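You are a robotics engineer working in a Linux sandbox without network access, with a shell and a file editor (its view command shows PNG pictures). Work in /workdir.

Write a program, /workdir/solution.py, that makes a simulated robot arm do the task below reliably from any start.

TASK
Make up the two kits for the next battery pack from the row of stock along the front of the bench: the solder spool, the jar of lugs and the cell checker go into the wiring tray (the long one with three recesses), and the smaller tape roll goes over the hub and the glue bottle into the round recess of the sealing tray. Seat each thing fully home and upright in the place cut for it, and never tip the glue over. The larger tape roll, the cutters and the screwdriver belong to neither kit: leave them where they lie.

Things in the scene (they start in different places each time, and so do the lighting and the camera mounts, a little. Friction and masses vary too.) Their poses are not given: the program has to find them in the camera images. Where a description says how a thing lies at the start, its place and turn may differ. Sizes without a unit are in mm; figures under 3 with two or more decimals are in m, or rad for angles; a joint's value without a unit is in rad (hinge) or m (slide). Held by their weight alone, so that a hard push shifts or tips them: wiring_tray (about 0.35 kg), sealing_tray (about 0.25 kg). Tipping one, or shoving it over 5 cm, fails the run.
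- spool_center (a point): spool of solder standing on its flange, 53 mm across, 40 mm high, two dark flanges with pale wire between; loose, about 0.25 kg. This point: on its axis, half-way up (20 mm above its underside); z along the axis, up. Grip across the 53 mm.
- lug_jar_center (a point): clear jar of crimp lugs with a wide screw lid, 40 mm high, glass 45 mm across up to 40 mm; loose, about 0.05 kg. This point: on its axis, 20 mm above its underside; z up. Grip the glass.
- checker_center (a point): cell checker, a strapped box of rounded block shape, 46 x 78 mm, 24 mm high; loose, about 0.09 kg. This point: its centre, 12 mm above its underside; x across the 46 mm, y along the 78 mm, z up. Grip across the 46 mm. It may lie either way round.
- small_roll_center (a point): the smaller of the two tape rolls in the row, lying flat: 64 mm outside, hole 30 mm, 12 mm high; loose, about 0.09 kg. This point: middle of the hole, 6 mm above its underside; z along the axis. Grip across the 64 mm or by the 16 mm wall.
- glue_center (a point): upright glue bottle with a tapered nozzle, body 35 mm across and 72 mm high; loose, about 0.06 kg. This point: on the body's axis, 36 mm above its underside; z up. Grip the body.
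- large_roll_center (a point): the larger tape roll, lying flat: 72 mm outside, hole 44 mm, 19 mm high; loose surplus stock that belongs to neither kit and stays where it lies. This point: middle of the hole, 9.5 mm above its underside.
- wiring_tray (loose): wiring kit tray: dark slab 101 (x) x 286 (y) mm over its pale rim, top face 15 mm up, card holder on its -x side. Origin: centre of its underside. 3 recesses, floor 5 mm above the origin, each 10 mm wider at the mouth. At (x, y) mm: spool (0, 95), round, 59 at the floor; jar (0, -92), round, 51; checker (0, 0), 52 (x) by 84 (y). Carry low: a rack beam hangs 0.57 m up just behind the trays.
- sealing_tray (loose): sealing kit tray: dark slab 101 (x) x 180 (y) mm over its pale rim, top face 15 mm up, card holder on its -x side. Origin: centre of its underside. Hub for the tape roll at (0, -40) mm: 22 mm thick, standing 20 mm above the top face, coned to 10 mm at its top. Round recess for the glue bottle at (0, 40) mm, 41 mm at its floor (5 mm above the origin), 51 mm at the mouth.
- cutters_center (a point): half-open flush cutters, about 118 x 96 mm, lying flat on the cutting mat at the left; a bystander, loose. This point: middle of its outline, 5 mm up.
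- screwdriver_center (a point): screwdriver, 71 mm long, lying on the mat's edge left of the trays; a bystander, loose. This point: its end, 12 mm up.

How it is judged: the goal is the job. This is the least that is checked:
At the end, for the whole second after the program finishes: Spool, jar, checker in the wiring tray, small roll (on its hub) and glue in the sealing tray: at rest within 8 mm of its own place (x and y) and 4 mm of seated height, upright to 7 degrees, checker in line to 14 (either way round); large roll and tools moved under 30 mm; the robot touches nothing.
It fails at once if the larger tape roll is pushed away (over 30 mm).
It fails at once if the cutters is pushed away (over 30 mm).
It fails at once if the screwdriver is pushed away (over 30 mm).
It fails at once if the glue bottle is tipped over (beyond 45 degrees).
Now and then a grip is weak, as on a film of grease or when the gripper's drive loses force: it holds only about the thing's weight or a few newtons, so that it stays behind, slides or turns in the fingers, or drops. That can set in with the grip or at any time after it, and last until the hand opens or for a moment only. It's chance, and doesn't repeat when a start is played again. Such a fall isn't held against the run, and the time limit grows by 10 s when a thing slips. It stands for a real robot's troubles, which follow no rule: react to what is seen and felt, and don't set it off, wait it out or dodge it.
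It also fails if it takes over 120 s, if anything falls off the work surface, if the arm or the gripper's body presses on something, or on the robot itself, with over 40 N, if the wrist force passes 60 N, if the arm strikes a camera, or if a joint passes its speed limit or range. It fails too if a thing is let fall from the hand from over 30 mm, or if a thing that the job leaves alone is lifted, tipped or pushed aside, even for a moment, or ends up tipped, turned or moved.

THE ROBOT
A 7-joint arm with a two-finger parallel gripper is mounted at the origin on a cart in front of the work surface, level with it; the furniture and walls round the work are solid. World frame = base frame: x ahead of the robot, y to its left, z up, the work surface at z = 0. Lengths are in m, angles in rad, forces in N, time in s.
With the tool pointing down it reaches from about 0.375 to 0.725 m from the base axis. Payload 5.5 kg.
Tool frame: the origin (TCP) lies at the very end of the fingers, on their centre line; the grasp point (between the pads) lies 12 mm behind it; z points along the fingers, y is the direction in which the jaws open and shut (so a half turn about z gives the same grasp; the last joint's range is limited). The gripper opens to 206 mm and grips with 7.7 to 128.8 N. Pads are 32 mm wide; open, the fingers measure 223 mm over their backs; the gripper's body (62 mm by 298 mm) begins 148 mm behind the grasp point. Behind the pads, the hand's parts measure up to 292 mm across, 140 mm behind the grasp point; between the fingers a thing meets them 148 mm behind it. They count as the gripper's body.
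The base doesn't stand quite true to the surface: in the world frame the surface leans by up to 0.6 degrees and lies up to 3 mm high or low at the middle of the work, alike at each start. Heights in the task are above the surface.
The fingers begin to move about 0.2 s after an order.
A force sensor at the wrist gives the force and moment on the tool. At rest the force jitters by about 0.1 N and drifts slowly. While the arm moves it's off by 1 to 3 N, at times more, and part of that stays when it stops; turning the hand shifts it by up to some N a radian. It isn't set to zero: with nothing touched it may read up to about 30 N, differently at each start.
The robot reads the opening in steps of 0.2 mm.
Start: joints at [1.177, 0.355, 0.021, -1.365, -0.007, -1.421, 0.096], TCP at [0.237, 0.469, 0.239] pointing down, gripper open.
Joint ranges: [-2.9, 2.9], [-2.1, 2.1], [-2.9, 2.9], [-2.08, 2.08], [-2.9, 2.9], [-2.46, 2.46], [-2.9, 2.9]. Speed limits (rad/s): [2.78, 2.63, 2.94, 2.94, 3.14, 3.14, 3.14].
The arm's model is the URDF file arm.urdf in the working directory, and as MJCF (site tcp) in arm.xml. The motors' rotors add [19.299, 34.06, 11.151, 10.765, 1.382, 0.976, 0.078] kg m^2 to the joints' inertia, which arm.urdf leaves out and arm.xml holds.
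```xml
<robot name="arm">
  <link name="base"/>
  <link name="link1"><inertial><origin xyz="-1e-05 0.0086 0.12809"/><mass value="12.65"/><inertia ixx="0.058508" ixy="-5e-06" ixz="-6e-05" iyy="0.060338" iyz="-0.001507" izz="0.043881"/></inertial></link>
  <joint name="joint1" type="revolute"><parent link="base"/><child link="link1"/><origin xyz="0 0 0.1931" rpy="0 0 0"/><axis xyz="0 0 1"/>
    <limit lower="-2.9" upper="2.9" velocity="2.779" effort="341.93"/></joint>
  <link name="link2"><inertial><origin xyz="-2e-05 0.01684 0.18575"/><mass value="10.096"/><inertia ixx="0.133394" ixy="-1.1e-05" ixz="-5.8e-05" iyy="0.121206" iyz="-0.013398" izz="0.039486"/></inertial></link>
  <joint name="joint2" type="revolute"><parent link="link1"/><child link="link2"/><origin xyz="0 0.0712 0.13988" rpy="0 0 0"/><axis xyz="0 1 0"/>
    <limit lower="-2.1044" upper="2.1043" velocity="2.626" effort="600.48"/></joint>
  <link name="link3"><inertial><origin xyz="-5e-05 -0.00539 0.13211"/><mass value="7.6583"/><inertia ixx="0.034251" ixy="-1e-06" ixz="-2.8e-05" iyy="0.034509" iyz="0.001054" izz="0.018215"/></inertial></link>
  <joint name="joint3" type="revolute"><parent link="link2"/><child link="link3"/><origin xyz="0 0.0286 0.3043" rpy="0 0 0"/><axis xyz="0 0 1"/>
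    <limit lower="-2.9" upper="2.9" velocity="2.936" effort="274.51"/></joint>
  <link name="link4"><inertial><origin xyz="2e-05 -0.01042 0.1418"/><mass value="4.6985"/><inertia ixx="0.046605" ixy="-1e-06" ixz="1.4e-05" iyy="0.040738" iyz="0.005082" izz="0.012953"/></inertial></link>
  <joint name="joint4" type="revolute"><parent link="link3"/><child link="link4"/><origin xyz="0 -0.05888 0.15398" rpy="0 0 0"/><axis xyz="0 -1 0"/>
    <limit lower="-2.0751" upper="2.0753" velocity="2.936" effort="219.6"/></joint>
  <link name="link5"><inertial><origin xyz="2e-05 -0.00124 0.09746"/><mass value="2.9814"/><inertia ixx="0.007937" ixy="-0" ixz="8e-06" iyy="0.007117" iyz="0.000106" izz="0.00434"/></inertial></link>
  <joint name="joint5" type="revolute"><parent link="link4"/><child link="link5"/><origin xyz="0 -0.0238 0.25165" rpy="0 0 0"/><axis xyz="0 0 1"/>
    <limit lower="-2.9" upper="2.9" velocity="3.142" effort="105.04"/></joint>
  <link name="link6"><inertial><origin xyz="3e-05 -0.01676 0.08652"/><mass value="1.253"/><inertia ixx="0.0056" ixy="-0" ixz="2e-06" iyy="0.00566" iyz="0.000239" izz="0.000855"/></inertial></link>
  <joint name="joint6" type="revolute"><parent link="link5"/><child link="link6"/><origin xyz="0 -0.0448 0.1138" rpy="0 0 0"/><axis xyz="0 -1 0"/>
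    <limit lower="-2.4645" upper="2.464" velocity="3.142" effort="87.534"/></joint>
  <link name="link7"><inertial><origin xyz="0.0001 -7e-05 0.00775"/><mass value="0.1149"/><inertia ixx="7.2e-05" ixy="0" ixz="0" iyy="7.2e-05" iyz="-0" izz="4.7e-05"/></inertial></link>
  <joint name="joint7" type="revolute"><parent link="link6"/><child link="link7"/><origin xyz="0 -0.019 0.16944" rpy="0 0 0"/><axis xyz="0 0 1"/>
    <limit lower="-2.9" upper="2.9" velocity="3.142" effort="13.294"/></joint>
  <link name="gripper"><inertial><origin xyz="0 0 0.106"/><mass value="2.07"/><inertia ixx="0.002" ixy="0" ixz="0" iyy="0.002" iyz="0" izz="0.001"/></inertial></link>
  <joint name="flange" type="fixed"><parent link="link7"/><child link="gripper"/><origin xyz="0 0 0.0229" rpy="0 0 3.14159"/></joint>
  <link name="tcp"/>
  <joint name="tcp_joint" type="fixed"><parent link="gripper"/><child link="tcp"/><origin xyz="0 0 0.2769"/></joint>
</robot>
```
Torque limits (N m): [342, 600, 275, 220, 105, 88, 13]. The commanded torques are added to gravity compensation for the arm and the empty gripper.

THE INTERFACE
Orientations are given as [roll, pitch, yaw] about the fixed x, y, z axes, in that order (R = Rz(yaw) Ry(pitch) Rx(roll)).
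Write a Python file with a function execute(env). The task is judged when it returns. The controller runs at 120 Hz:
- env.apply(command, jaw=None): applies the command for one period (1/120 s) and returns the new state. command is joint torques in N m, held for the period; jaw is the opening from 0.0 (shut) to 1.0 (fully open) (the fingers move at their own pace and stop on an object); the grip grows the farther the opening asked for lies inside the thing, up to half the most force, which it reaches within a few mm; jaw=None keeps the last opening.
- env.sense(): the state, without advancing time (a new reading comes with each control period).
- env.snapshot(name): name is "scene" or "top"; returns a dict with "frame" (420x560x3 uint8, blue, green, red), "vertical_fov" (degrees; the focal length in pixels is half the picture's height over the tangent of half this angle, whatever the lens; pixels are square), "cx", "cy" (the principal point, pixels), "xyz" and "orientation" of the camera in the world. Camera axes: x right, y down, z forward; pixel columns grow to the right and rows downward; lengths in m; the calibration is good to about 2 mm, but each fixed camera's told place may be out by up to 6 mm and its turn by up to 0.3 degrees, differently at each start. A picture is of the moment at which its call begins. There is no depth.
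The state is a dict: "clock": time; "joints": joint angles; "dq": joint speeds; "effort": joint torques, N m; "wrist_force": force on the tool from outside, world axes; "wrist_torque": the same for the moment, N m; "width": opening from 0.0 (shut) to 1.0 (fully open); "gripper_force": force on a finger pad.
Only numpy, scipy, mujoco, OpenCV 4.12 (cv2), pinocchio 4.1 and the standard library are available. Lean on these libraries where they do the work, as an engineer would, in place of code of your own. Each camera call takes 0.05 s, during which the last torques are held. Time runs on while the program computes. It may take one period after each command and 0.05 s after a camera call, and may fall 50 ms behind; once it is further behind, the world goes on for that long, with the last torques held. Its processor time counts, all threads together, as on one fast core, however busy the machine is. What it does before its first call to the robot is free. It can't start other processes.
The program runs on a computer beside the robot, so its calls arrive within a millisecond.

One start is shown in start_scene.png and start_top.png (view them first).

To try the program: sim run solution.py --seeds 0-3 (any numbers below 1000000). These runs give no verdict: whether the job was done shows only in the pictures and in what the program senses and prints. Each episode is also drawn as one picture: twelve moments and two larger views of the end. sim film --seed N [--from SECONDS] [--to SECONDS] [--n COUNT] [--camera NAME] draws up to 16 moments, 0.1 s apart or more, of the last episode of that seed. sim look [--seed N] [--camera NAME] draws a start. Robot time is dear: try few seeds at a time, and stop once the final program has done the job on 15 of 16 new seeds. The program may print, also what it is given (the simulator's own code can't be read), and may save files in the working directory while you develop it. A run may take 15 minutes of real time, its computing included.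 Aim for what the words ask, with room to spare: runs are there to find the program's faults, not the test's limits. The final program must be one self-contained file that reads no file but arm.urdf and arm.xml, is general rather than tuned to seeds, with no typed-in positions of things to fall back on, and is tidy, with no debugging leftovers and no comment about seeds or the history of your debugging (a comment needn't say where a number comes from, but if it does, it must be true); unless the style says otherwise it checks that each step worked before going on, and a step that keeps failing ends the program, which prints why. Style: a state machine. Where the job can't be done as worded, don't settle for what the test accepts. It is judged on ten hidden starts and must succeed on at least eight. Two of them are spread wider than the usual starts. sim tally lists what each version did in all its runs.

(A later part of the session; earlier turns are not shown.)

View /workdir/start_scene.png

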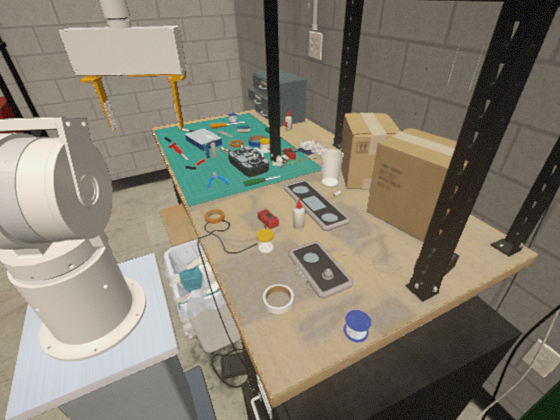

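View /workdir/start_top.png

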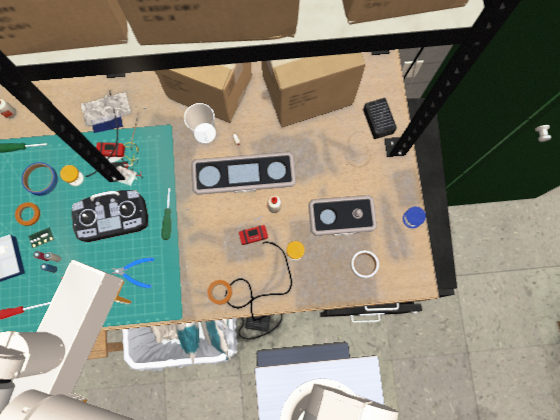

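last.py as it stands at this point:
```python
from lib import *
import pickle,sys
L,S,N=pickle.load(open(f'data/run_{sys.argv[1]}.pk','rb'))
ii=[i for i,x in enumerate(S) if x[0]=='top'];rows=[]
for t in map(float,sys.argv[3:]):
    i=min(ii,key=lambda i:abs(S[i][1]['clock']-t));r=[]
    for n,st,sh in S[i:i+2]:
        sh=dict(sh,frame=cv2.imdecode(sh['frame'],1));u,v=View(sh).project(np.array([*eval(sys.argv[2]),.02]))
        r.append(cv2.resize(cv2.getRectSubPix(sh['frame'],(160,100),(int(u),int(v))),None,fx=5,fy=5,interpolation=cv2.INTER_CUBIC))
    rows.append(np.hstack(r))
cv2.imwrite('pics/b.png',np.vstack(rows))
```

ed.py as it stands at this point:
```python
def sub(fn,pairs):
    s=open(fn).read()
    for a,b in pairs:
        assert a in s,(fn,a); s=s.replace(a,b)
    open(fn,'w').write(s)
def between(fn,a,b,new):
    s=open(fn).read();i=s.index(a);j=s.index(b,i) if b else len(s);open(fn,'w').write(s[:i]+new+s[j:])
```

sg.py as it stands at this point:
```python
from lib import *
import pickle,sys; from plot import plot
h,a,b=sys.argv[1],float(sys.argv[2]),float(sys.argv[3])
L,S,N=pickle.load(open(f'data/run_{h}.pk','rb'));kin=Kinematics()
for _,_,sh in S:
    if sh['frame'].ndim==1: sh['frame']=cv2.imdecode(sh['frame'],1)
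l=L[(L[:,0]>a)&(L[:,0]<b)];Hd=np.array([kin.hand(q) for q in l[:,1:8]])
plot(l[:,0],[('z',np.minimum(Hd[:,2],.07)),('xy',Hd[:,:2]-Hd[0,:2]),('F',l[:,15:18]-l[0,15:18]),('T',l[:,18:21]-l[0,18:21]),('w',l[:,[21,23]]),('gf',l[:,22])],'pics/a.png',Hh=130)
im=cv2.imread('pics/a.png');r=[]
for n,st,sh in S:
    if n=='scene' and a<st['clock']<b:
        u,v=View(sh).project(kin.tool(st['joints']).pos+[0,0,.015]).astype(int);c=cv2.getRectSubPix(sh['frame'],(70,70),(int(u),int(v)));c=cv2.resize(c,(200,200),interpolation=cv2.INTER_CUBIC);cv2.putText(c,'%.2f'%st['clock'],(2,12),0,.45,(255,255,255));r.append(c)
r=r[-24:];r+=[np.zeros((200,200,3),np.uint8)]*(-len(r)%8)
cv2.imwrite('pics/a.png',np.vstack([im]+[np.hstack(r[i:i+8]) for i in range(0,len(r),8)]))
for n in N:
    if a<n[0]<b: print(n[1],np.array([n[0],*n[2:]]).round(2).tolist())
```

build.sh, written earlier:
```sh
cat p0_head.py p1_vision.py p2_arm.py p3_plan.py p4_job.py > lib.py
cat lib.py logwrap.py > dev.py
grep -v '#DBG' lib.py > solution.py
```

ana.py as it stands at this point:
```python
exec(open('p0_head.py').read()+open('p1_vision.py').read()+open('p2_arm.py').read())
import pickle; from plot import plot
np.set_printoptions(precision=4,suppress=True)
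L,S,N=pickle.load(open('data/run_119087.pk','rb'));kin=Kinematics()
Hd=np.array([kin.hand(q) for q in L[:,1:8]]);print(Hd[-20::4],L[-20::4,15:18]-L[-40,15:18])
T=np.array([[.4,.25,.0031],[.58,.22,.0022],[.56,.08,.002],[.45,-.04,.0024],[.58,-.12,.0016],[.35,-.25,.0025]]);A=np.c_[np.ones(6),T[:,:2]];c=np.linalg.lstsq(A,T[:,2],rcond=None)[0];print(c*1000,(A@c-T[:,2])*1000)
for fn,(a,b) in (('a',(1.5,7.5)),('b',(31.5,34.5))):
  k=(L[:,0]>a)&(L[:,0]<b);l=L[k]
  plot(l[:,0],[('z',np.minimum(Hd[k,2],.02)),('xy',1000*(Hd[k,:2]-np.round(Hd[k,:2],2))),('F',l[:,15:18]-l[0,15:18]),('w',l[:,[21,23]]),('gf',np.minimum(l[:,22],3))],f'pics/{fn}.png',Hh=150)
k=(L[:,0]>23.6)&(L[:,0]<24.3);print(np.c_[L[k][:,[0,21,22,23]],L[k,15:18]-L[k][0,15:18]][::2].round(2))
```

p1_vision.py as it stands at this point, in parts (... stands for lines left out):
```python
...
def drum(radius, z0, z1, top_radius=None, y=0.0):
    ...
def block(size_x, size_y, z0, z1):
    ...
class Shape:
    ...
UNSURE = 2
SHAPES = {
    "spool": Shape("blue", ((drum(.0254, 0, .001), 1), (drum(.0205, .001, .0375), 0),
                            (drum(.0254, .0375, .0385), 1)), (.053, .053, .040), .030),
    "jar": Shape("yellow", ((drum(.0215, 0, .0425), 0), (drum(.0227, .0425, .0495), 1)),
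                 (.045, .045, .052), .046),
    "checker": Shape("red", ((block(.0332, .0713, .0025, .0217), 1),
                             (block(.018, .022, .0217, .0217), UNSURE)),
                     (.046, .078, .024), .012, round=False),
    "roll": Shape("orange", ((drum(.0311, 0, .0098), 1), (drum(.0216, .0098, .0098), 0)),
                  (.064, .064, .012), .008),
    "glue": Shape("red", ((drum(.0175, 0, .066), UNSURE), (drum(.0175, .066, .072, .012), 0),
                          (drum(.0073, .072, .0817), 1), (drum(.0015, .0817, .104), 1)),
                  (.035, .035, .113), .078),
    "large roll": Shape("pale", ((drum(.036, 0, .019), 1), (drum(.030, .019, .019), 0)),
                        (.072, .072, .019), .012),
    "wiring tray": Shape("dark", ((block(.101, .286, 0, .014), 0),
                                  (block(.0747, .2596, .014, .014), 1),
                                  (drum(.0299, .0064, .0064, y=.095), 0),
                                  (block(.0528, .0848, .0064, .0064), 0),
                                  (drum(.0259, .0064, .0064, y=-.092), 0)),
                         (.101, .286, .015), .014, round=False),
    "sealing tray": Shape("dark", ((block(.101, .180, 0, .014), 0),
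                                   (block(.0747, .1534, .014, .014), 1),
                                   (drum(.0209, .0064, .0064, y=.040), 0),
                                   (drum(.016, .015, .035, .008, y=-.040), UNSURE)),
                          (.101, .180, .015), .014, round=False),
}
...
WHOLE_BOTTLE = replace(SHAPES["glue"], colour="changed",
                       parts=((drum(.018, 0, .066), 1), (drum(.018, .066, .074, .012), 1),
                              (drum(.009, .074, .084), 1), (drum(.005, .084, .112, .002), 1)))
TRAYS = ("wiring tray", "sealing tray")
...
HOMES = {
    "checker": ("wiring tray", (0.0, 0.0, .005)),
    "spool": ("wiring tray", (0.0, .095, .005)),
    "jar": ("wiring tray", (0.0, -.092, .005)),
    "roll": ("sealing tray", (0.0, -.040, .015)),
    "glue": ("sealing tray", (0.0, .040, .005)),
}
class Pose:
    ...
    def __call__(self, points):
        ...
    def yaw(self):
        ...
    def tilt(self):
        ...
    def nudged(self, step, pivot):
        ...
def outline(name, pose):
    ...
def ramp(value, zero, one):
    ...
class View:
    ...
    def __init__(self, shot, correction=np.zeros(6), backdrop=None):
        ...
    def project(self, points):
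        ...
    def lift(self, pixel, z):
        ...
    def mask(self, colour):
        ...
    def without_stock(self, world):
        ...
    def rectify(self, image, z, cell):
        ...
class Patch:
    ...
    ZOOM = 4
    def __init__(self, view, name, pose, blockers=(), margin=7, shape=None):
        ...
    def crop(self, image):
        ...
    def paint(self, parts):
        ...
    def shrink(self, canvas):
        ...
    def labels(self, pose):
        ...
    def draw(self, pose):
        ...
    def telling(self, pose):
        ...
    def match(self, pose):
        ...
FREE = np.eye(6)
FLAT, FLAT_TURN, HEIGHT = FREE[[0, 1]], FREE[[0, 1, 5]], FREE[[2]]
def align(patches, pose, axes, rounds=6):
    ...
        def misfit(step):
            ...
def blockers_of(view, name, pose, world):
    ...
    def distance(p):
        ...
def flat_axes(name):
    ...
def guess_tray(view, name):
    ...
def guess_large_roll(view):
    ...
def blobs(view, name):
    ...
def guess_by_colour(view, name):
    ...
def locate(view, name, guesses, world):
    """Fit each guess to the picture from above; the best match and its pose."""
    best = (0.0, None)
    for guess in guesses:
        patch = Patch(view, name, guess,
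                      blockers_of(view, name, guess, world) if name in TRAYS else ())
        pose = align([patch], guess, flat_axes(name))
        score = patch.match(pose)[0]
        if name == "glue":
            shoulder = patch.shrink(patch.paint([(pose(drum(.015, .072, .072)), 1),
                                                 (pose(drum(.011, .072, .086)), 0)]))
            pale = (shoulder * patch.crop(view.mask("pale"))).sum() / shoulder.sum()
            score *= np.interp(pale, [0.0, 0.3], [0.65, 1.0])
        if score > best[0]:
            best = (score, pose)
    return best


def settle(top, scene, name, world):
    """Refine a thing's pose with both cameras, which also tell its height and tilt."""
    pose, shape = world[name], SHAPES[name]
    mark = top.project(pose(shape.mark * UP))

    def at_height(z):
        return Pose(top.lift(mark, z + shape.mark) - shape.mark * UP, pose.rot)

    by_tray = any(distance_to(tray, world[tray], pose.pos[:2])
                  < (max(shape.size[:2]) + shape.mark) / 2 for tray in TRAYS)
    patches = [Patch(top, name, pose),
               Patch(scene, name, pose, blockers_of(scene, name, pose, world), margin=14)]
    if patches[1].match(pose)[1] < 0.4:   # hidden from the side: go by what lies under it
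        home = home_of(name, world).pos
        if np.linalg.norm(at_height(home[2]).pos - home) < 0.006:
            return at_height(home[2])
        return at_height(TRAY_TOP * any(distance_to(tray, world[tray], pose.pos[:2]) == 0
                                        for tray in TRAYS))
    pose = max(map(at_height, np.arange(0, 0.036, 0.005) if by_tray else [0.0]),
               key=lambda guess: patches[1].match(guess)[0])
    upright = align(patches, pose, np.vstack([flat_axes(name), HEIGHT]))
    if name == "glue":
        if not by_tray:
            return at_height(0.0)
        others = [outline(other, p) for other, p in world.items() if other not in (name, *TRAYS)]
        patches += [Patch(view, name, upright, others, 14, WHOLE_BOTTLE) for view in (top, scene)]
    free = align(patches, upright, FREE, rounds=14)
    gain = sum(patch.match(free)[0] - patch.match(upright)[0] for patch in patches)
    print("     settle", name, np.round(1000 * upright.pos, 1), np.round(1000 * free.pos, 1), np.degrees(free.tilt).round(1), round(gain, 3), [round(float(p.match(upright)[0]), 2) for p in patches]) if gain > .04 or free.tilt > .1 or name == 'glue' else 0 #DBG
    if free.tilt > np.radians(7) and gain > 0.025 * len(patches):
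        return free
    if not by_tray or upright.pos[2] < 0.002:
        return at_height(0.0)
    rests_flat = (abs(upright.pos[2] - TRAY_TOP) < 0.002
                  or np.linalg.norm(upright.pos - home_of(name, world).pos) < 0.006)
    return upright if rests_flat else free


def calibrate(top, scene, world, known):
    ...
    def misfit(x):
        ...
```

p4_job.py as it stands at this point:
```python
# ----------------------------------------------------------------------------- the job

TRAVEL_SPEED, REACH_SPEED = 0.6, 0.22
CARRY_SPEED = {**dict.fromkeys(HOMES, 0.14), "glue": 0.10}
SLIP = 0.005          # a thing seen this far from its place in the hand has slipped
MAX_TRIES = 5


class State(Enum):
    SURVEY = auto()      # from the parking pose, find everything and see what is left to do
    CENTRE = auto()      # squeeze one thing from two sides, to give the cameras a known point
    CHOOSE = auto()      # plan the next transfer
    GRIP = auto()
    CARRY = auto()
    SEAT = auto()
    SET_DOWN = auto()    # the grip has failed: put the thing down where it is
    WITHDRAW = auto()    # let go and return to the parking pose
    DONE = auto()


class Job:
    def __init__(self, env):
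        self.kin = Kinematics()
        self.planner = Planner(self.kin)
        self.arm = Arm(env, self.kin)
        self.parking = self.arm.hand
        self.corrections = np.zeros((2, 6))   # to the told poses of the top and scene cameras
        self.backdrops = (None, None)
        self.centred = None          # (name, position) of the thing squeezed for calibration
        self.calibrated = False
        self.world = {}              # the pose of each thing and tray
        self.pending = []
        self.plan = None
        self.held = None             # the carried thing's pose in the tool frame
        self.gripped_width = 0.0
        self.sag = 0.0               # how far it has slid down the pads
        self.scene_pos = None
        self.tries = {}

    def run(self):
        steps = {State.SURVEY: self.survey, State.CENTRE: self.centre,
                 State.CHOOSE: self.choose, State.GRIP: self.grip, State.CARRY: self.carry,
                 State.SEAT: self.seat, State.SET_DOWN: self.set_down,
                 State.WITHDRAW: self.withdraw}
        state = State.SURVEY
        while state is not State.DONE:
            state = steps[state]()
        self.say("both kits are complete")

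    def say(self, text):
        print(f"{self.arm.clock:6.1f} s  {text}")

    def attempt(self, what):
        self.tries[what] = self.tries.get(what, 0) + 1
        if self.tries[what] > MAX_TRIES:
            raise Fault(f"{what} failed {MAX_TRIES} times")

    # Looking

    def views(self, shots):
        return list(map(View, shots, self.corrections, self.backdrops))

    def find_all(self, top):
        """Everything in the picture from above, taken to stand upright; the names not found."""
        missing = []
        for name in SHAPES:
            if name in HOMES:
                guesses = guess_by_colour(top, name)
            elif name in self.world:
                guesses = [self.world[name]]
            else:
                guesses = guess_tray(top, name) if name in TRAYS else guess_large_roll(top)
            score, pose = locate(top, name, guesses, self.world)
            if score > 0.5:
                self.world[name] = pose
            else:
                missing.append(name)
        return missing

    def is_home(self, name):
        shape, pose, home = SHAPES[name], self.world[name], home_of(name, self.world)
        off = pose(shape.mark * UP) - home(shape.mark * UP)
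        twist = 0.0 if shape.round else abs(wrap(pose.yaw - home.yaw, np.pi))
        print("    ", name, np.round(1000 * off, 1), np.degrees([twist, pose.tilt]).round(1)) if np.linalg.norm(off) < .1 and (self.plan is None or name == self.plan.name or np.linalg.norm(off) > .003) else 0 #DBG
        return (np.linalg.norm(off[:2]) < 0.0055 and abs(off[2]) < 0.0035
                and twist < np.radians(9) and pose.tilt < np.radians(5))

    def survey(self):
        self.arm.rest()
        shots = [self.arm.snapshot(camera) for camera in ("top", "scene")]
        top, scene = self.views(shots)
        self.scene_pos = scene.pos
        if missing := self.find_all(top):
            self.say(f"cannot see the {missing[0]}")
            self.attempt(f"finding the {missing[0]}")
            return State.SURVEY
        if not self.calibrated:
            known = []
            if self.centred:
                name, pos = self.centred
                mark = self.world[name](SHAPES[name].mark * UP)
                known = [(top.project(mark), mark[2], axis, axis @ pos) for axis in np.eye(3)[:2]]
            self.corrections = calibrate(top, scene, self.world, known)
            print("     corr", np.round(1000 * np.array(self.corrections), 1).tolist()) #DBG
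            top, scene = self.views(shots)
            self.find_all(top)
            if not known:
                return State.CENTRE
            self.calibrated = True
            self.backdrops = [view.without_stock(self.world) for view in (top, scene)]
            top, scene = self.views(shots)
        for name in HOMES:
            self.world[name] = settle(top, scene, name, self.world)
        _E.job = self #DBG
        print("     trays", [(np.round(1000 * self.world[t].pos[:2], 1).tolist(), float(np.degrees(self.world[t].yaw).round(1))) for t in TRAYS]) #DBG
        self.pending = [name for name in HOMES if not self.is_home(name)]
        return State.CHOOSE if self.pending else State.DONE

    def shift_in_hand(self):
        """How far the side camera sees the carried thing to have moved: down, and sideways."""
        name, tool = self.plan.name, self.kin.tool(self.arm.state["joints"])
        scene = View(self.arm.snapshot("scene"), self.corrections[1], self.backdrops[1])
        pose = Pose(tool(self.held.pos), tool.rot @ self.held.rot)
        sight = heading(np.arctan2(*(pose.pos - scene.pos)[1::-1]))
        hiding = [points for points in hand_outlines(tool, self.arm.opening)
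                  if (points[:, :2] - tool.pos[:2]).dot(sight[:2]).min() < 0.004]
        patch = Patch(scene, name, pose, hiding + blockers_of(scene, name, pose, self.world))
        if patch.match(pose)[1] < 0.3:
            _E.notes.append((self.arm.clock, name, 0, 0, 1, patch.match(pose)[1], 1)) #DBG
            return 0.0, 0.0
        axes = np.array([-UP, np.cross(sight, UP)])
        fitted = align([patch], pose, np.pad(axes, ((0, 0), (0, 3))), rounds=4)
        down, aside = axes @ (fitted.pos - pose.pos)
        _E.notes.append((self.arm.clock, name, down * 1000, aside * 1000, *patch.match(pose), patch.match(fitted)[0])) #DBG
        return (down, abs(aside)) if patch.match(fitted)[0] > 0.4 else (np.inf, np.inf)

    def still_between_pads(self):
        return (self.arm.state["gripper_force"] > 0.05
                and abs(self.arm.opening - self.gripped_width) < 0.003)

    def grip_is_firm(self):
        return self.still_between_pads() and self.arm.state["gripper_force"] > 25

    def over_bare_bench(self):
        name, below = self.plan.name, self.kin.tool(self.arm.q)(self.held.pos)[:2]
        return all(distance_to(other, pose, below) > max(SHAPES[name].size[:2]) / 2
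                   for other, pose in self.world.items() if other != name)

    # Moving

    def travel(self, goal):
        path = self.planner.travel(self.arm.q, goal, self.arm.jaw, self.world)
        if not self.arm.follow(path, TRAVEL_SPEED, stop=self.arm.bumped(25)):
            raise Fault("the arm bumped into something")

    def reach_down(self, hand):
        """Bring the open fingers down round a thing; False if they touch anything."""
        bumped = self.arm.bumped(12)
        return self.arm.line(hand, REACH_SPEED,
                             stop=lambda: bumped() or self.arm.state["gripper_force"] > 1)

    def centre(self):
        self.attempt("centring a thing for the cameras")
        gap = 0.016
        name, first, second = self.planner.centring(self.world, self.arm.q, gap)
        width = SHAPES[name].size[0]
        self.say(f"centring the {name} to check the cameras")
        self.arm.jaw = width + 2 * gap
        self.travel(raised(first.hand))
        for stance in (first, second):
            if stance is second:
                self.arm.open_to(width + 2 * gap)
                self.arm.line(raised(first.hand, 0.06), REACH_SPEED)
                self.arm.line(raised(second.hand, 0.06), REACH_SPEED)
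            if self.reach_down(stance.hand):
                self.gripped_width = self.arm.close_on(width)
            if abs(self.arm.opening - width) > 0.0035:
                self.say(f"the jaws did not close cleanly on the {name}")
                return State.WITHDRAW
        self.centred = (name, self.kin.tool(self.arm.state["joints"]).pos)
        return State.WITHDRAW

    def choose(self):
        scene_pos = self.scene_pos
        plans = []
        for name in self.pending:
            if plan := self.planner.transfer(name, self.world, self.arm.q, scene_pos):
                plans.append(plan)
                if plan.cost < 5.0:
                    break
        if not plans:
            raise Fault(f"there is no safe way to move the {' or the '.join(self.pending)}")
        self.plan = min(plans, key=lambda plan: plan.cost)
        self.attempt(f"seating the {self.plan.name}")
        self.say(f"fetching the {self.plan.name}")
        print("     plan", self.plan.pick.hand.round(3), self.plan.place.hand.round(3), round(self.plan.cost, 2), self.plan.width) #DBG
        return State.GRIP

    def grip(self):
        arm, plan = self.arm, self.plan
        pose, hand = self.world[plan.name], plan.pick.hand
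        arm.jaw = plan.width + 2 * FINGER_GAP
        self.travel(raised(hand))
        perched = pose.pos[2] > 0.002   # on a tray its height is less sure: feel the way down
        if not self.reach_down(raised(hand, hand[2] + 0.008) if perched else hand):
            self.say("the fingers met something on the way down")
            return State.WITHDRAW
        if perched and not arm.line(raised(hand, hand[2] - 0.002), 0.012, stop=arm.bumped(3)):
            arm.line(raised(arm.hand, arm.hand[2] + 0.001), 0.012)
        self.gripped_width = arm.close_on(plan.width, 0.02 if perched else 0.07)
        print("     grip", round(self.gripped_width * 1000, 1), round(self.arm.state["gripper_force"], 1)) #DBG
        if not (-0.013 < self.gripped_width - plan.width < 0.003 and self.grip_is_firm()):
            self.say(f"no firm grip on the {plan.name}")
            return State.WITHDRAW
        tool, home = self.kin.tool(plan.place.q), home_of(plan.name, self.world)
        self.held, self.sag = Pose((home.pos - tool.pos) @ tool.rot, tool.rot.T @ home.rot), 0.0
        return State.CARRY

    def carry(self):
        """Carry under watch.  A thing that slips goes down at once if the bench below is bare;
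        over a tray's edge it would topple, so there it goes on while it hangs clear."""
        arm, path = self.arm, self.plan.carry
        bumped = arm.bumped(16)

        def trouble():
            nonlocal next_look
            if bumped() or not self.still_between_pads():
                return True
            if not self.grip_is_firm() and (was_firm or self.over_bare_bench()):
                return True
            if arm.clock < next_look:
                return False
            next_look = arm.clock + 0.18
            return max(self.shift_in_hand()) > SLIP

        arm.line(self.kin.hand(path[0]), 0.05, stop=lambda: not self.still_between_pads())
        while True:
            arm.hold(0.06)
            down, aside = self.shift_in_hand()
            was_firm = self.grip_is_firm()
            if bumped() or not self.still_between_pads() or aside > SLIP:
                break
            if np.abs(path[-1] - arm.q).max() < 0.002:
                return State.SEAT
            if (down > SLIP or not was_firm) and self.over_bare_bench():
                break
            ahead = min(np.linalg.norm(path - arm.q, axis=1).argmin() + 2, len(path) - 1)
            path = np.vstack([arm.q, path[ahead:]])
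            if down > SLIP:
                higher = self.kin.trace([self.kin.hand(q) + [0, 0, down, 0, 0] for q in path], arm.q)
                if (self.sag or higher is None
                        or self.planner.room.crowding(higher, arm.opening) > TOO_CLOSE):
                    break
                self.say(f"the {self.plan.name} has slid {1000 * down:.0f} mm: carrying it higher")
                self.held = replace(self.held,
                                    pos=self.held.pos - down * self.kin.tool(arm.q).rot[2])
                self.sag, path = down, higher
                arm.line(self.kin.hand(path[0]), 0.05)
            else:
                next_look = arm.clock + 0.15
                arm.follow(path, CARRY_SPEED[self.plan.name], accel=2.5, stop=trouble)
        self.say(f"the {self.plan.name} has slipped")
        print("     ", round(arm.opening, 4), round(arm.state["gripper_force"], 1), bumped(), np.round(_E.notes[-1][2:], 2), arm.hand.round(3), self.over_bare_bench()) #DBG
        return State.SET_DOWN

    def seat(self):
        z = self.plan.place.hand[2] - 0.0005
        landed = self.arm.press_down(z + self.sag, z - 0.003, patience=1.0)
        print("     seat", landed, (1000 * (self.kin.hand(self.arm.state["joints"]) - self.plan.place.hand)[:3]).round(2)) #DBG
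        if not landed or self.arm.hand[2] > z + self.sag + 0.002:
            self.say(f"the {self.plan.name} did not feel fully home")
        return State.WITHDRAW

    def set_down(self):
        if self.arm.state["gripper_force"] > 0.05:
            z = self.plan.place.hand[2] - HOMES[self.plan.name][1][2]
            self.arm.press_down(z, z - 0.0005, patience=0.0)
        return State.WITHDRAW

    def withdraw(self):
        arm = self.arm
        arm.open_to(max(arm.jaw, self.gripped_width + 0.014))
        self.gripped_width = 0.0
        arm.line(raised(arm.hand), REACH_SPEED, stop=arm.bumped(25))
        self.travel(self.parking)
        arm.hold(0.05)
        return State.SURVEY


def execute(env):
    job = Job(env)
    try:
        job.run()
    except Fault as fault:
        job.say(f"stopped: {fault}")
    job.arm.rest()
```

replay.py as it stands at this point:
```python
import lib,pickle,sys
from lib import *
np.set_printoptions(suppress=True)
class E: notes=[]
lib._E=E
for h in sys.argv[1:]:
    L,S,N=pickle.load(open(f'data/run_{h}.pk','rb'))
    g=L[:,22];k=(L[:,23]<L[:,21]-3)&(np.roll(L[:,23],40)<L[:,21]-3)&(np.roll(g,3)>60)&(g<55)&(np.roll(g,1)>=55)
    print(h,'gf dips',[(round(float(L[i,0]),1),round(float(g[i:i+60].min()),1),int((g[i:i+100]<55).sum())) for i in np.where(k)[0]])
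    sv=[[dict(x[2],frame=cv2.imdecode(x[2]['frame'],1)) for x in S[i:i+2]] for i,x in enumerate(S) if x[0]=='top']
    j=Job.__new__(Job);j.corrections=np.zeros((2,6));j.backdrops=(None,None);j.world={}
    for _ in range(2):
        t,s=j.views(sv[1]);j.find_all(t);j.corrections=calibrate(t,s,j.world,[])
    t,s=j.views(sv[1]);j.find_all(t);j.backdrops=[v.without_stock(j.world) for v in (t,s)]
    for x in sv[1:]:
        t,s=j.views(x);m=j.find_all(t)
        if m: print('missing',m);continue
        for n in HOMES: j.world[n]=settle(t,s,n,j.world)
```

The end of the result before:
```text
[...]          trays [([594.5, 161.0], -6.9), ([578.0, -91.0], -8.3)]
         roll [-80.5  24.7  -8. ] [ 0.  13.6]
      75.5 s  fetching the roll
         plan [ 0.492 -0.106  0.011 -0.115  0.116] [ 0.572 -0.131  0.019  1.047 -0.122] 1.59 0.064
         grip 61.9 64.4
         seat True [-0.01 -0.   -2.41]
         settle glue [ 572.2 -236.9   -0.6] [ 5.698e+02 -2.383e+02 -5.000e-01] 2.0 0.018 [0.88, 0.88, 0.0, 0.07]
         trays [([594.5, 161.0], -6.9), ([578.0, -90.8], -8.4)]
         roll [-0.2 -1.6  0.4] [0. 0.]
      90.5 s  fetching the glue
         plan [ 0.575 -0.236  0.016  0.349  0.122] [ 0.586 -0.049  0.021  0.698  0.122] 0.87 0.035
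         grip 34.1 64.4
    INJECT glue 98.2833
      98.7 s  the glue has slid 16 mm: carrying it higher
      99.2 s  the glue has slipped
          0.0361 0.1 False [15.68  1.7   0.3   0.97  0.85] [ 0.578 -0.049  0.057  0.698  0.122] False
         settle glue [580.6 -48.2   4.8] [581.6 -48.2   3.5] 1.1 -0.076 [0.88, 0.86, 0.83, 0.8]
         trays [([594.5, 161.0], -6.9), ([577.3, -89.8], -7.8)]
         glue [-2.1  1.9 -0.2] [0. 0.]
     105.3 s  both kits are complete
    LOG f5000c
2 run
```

```bash
cd /workdir; sim film --seed 2 --from 92.0 --to 93.5 --n 16; python3 last.py 14b366 .6,-.17 95 107; ls -t pics | head -3
```

View /workdir/pics/b.png

```text
picture: /workdir/pics/part_1_2.png
b.png
part_1_2.png
film_41_11.png
```

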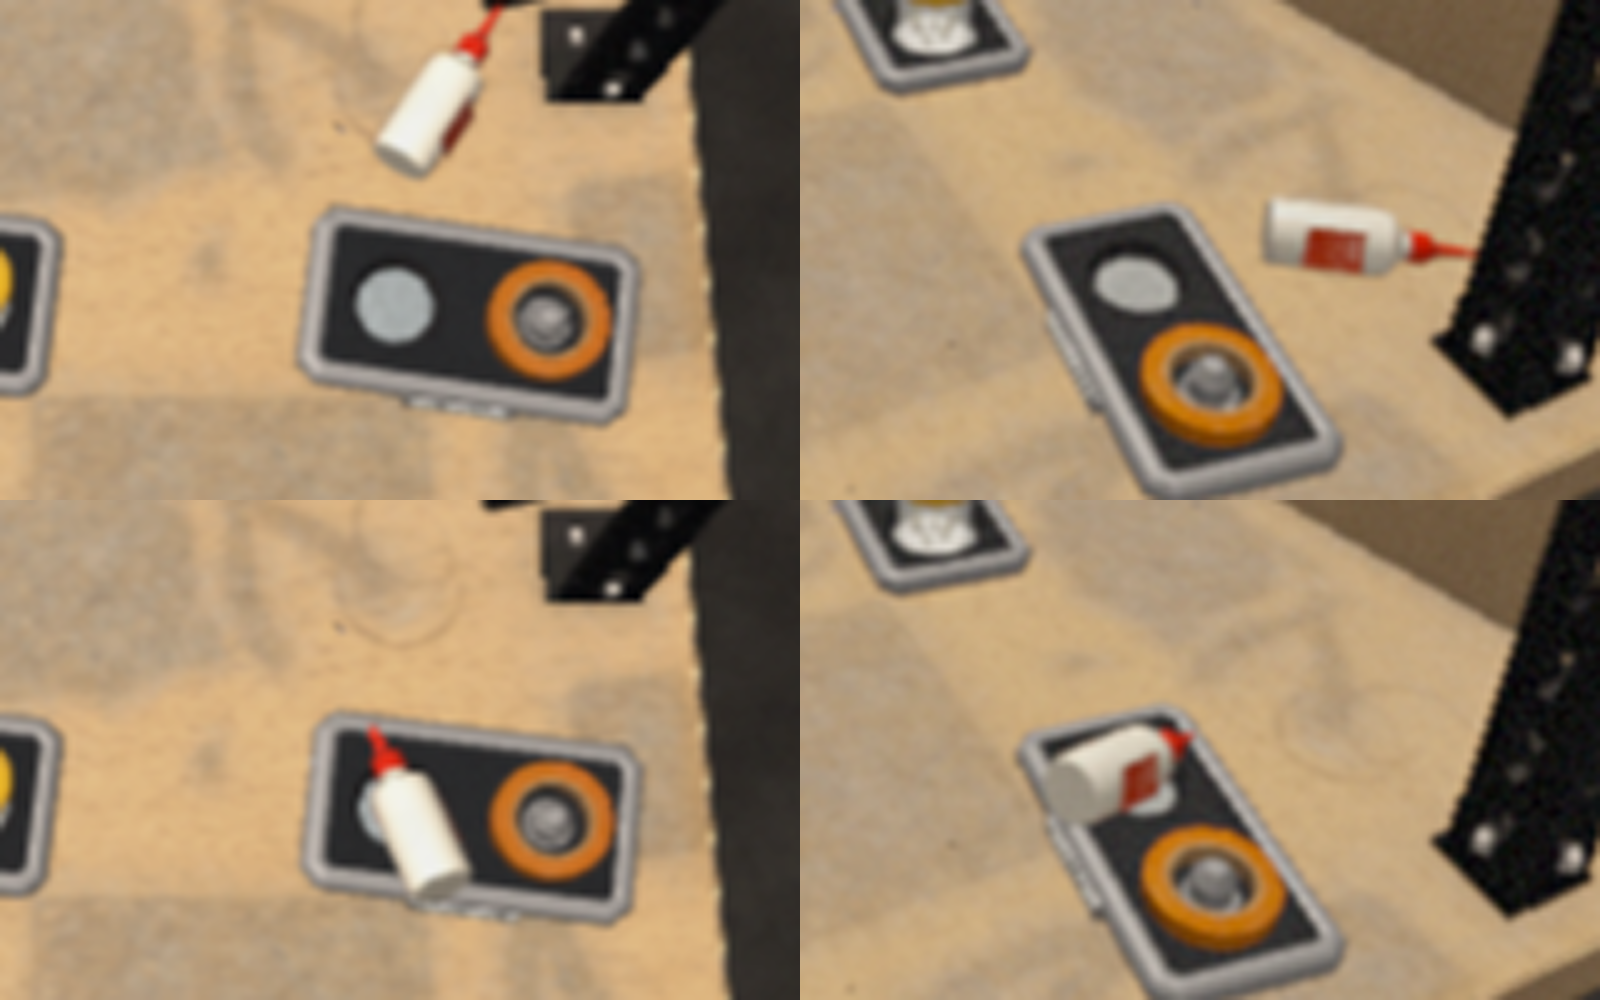

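```bash
cd /workdir; python3 - <<'E'
from ed import *
between('p1_vision.py','    if name == "glue":\n        if not by_tray','    if free.tilt > np.radians(7)','''    if name == "glue":
        others = [outline(other, p) for other, p in world.items() if other not in (name, *TRAYS)]
        whole = [Patch(view, name, upright, others, 14, WHOLE_BOTTLE) for view in (top, scene)]
        if not by_tray or min(patch.match(upright)[1] for patch in whole) < 0.4:
            if patches[1].match(upright)[0] < 0.2 or not -0.006 < upright.pos[2] < 0.021:
                return None
            return upright if by_tray and upright.pos[2] > 0.003 else at_height(0.0)
        patches += whole
    free = align(patches, upright, FREE, rounds=14)
    gain = sum(patch.match(free)[0] - patch.match(upright)[0] for patch in patches)
    print("     settle", name, np.round(1000 * upright.pos, 1), np.round(1000 * free.pos, 1), np.degrees(free.tilt).round(1), round(gain, 3), [round(float(p.match(upright)[0]), 2) for p in patches]) if gain > .04 or free.tilt > .12 else 0 #DBG
    if free.tilt > np.radians(45) and gain > 0.1 or patches[1].match(free)[0] < 0.2:
        return None
''')
sub('p1_vision.py',[('''which also tell its height and tilt."""''','''which also tell its height and tilt.

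    None if it does not stand on its underside.
    """''')])
sub('p4_job.py',[("""            self.world[name] = settle(top, scene, name, self.world)
""","""            if (pose := settle(top, scene, name, self.world)) is None:
                return self.look_again(name)
            self.world[name] = pose
"""),("""            self.say(f"cannot see the {missing[0]}")
            self.attempt(f"finding the {missing[0]}")
            return State.SURVEY
""","""            return self.look_again(missing[0])
"""),("    def survey(self):","""    def look_again(self, name):
        self.say(f"the {name} is not to be seen standing: it has fallen over or is hidden")
        self.attempt(f"finding the {name}")
        self.arm.hold(0.2)
        return State.SURVEY

    def survey(self):"""),
("""        if self.tries[what] > MAX_TRIES:
            raise Fault(f"{what} failed {MAX_TRIES} times")""","""        if self.tries[what] > MAX_TRIES:
            raise Fault(f"{what} keeps failing")""")])
sub('replay.py',[("j.world[n]=settle(t,s,n,j.world)","\n            p=settle(t,s,n,j.world)\n            if p is None: print('FALLEN',n)\n            else: j.world[n]=p")])
E
sh build.sh; python3 replay.py 14b366 f5000c b2ed8b 9af8ba df10ac 79c299 412a32 c618e6; python3 sg.py 14b366 13 19
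```

View /workdir/pics/a.png

```text
14b366 gf dips [(15.3, 6.4, 17), (23.8, 34.1, 31), (77.2, 25.4, 100)]
     settle spool [543.5 273.3   9.5] [556.3 271.1  13.5] 29.6 0.484 [0.77, 0.54]
     settle jar [577.4  68.3  10.2] [566.4  70.2  11.1] 14.3 0.09 [0.93, 0.8]
FALLEN glue
     settle glue [ 575.8 -149.1   -0.3] [ 528.2 -186.3    7.6] 54.5 0.611 [0.62, 0.0, 0.37, 0.34]
FALLEN glue
f5000c gf dips [(49.2, 0.0, 100), (54.8, 8.3, 100)]
     settle spool [525.6 247.5   7.7] [534.1 247.    9.2] 19.6 0.283 [0.85, 0.65]
     settle roll [ 487.1 -106.5    7. ] [ 488.6 -106.7    7.3] 13.5 0.127 [0.88, 0.78]
b2ed8b gf dips [(14.2, 21.1, 100)]
9af8ba gf dips []
df10ac gf dips []
79c299 gf dips []
412a32 gf dips [(13.7, 12.0, 100), (34.8, 14.8, 11)]
c618e6 gf dips [(53.3, 6.0, 98)]
checker [14.32, 0.32, -0.66, 0.9, 0.37, 0.9]
checker [14.52, 0.93, -0.27, 0.91, 0.37, 0.92]
checker [14.71, 0.71, -0.2, 0.91, 0.36, 0.92]
checker [14.89, 0.89, -0.5, 0.92, 0.38, 0.92]
checker [15.08, 0.29, -0.55, 0.92, 0.42, 0.92]
checker [15.26, 0.1, -0.66, 0.89, 0.45, 0.9]
checker [15.54, 3.67, -0.58, 0.8, 0.48, 0.89]
checker [15.74, 3.89, -0.77, 0.8, 0.49, 0.88]
checker [15.92, 2.54, 0.4, 0.86, 0.52, 0.91]
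checker [16.17, 2.68, 1.05, 0.85, 0.49, 0.91]
```

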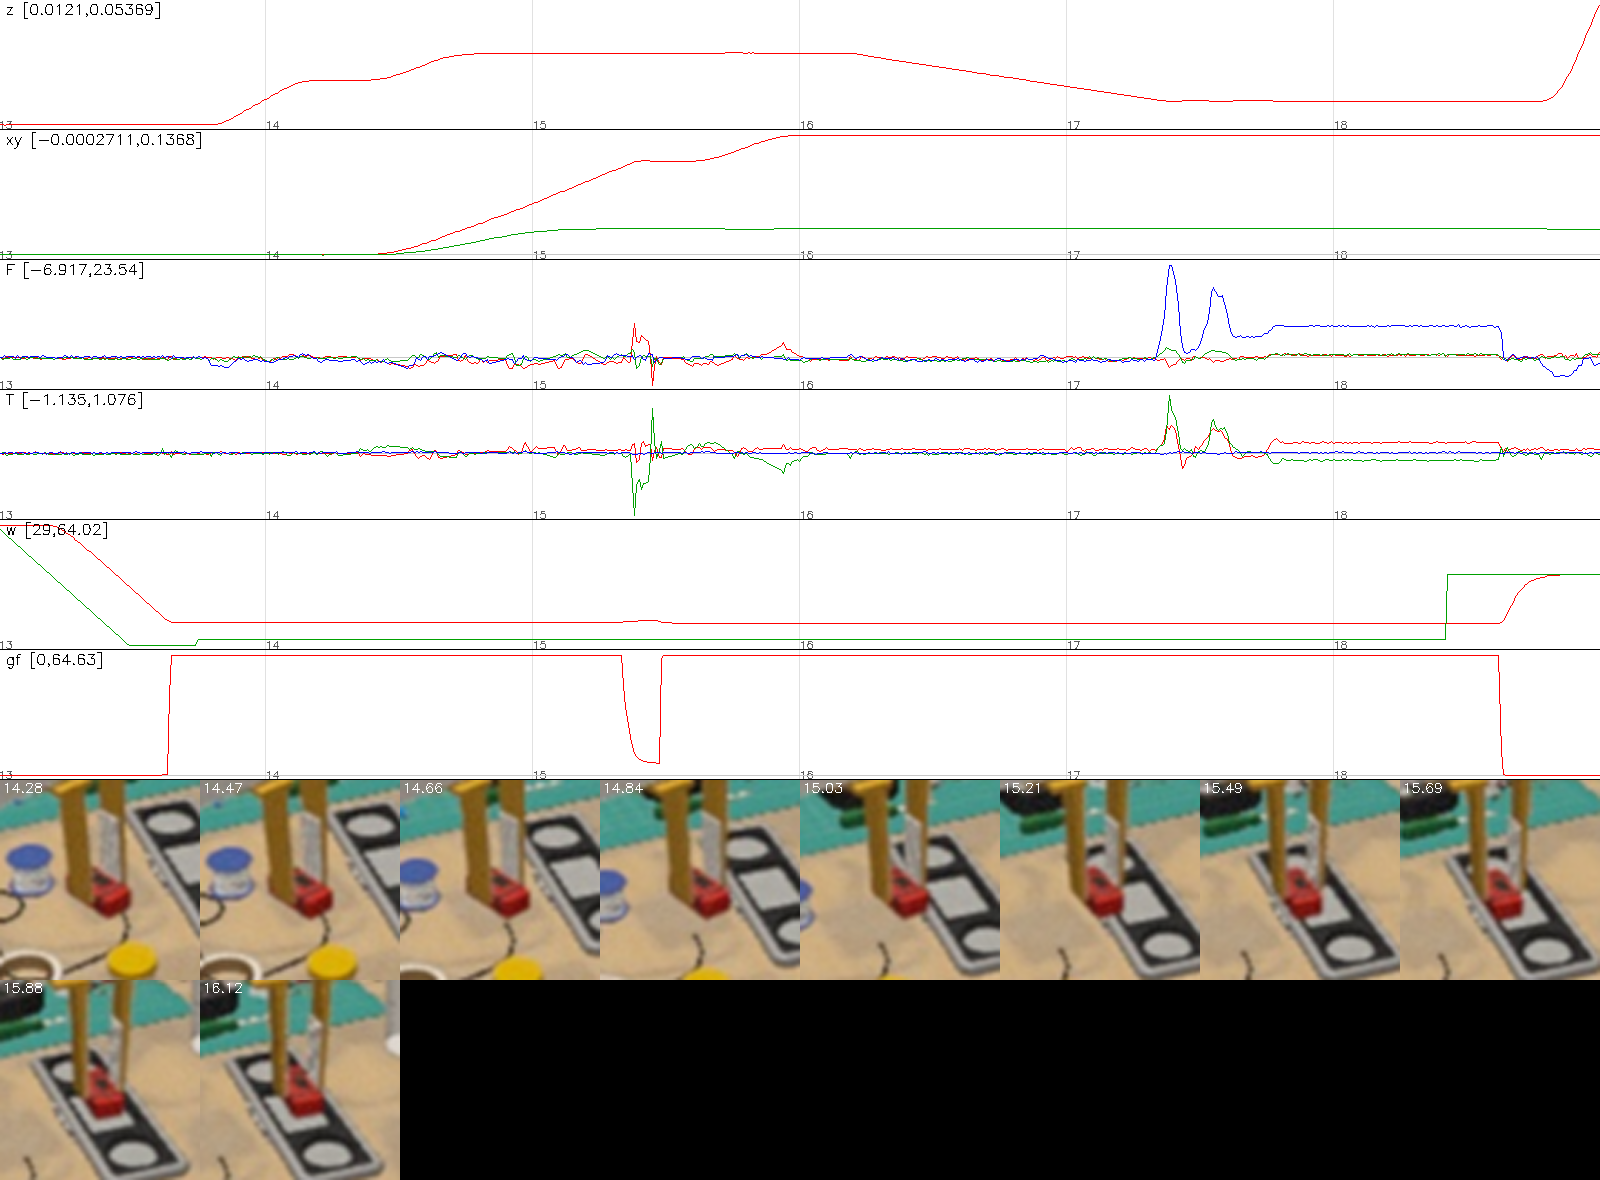

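```bash
cd /workdir; python3 - <<'E'
from ed import *
sub('p4_job.py',[('''"""How far the side camera sees the carried thing to have moved: down, and sideways."""''','''"""How the side camera sees the carried thing to have moved in the hand.

        Zero if it is hidden; infinite if it is not there.
        """'''),
("            return 0.0, 0.0\n","            return np.zeros(3)\n"),
("""        down, aside = axes @ (fitted.pos - pose.pos)
""","""        down, aside = axes @ (fitted.pos - pose.pos) #DBG
"""),
("return (down, abs(aside)) if patch.match(fitted)[0] > 0.4 else (np.inf, np.inf)","return fitted.pos - pose.pos if patch.match(fitted)[0] > 0.4 else np.full(3, np.inf)"),
("return max(self.shift_in_hand()) > SLIP","return np.linalg.norm(self.shift_in_hand()) > SLIP"),
("            down, aside = self.shift_in_hand()\n            was_firm = self.grip_is_firm()\n","            shift = self.shift_in_hand()\n            slid, was_firm = np.linalg.norm(shift) > SLIP, self.grip_is_firm()\n"),
("or aside > SLIP:","or np.hypot(*shift[:2]) > 2 * SLIP:"),
("if (down > SLIP or not was_firm)","if (slid or not was_firm)"),
])
between('p4_job.py','            if down > SLIP:','            else:\n                next_look','''            if slid:
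                sag = max(-shift[2], 0.002)
                path = self.kin.trace([self.kin.hand(q) + [0, 0, sag, 0, 0] for q in path], arm.q)
                if (self.sag or path is None
                        or self.planner.room.crowding(path, arm.opening) > TOO_CLOSE):
                    break
                self.say(f"the {self.plan.name} has slid in the hand: carrying it higher")
                self.held = replace(self.held, pos=self.held.pos + shift @ self.kin.tool(arm.q).rot)
                self.sag = sag
                arm.line(self.kin.hand(path[0]), 0.05)
''')
sub('p4_job.py',[("SLIP = 0.005 ","SLIP = 0.0055")])
E
sh build.sh
cat > mc.py <<'E'
from lib import *
import sys,time
np.set_printoptions(precision=3,suppress=True,linewidth=200)
kin=Kinematics();pl=Planner(kin)
q0=np.array([1.177, 0.355, 0.021, -1.365, -0.007, -1.421, 0.096]);park=kin.hand(q0)
def layout(rng):
    while True:
        w={}
        for n in (*TRAYS,*HOMES,'large roll'):
            for k in range(200):
                if n in TRAYS: p=Pose(np.array([rng.uniform(.44,.725),rng.uniform(-.25,.25),0]),turn_z(rng.uniform(-.35,.35)))
                else: p=Pose(np.array([rng.uniform(.32,.66),rng.uniform(-.32,.315),0]),turn_z(rng.uniform(-3.14,3.14)*(n=='checker')))
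                x,y,_=SHAPES[n].size;u=np.linspace(-.5,.5,15)
                e=p(np.vstack([np.c_[u*x,u*0+s*y/2,u*0] for s in(-1,1)]+[np.c_[u*0+s*x/2,u*y,u*0] for s in(-1,1)]) if not SHAPES[n].round else drum(x/2,0,0))[:,:2]
                if e[:,1].max()>.335 or e[:,1].min()<-.34 or e[:,0].max()>.77 or np.linalg.norm(e-[.69,-.28],axis=1).min()<.07: continue
                pts=[p(s) for t,s in HOMES.values() if t==n] or [p.pos]
                if not all(.385<np.hypot(*a[:2])<.725 for a in pts): continue
                if all(distance_to(o,q,e).min()>(.01 if n in TRAYS else .022) for o,q in w.items()): w[n]=p;break
            else: break
        else: return w
bad=0;T=[]
for s in range(int(sys.argv[1]),int(sys.argv[2])):
    w=layout(np.random.default_rng(s))
    try:
        c=pl.centring(w,q0,.016);pl.travel(q0,raised(c[1].hand),.09,w);pl.travel(kin.solve(raised(c[2].hand),c[2].q),park,.07,w)
        todo=list(HOMES)
        while todo:
            P=[];t=time.process_time()
            for n in todo:
                if p:=pl.transfer(n,w,q0,np.array([.19,-.6,.58])):
                    P.append(p)
                    if p.cost<5:break
            T.append(time.process_time()-t)
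            if not P: raise Fault('noplan '+str([(n,w[n].pos[:2],round(w[n].yaw,2),home_of(n,w).pos[:2],round(home_of(n,w).yaw,2)) for n in todo]))
            p=min(P,key=lambda p:p.cost);n=p.name;todo.remove(n)
            pl.travel(q0,raised(p.pick.hand),p.width+.018,w);w[n]=home_of(n,w)
            pl.travel(kin.solve(raised(p.place.hand),p.place.q),park,p.width+.014,w)
    except Fault as f: print(s,f);bad+=1
print('bad',bad,np.mean(T),max(T))
E
for k in 0 1 2 3; do OMP_NUM_THREADS=1 OPENBLAS_NUM_THREADS=1 python3 mc.py ${k}00 ${k}75 > mc$k.txt 2>&1 & done; wait; cat mc?.txt
```

```text
3 noplan [('jar', array([0.421, 0.151]), np.float64(0.0), array([ 0.484, -0.222]), np.float64(0.21))]
17 no thing stands free enough to check the cameras on
31 no thing stands free enough to check the cameras on
37 no thing stands free enough to check the cameras on
43 noplan [('checker', array([0.422, 0.03 ]), np.float64(-2.82), array([0.679, 0.044]), np.float64(-0.19))]
45 noplan [('jar', array([0.56, 0.2 ]), np.float64(-0.0), array([ 0.62 , -0.076]), np.float64(0.18))]
61 no thing stands free enough to check the cameras on
68 noplan [('checker', array([ 0.38 , -0.216]), np.float64(1.56), array([0.578, 0.174]), np.float64(0.12)), ('spool', array([ 0.504, -0.268]), np.float64(-0.0), array([0.567, 0.268]), np.float64(0.12))]
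bad 8 0.08274953579943493 0.8449298059999997
103 no thing stands free enough to check the cameras on
109 noplan [('spool', array([ 0.429, -0.201]), np.float64(0.0), array([0.578, 0.264]), np.float64(0.18))]
112 there is no clear way to [0.236 0.469 0.234]
115 noplan [('checker', array([ 0.344, -0.257]), np.float64(-0.41), array([0.64 , 0.052]), np.float64(0.03))]
117 there is no clear way to [0.236 0.469 0.234]
119 no thing stands free enough to check the cameras on
121 noplan [('jar', array([0.601, 0.309]), np.float64(0.0), array([ 0.624, -0.043]), np.float64(0.21))]
130 noplan [('spool', array([ 0.449, -0.214]), np.float64(-0.0), array([0.559, 0.222]), np.float64(-0.03))]
137 noplan [('jar', array([0.609, 0.305]), np.float64(-0.0), array([ 0.617, -0.108]), np.float64(-0.02))]
145 no thing stands free enough to check the cameras on
152 no thing stands free enough to check the cameras on
169 noplan [('checker', array([ 0.631, -0.072]), np.float64(2.31), array([0.576, 0.131]), np.float64(-0.03))]
bad 12 0.0769779587478263 0.581652386
223 noplan [('checker', array([0.351, 0.219]), np.float64(0.64), array([ 0.693, -0.045]), np.float64(0.12))]
244 noplan [('glue', array([ 0.532, -0.249]), np.float64(0.0), array([0.62 , 0.166]), np.float64(-0.09))]
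252 noplan [('checker', array([0.341, 0.283]), np.float64(2.8), array([0.6  , 0.012]), np.float64(0.21))]
264 noplan [('checker', array([0.644, 0.293]), np.float64(1.53), array([ 0.548, -0.012]), np.float64(-0.11))]
269 no thing stands free enough to check the cameras on
274 noplan [('checker', array([0.324, 0.218]), np.float64(1.04), array([0.686, 0.035]), np.float64(0.1))]
bad 6 0.06234725390810806 0.663419325
310 noplan [('spool', array([ 0.46 , -0.305]), np.float64(-0.0), array([0.57 , 0.187]), np.float64(-0.05))]
319 no thing stands free enough to check the cameras on
359 noplan [('jar', array([0.59 , 0.301]), np.float64(-0.0), array([ 0.562, -0.029]), np.float64(-0.06))]
369 noplan [('checker', array([ 0.36 , -0.276]), np.float64(-0.82), array([ 0.667, -0.06 ]), np.float64(-0.13))]
bad 4 0.06256075402972973 0.6270242889999995
```

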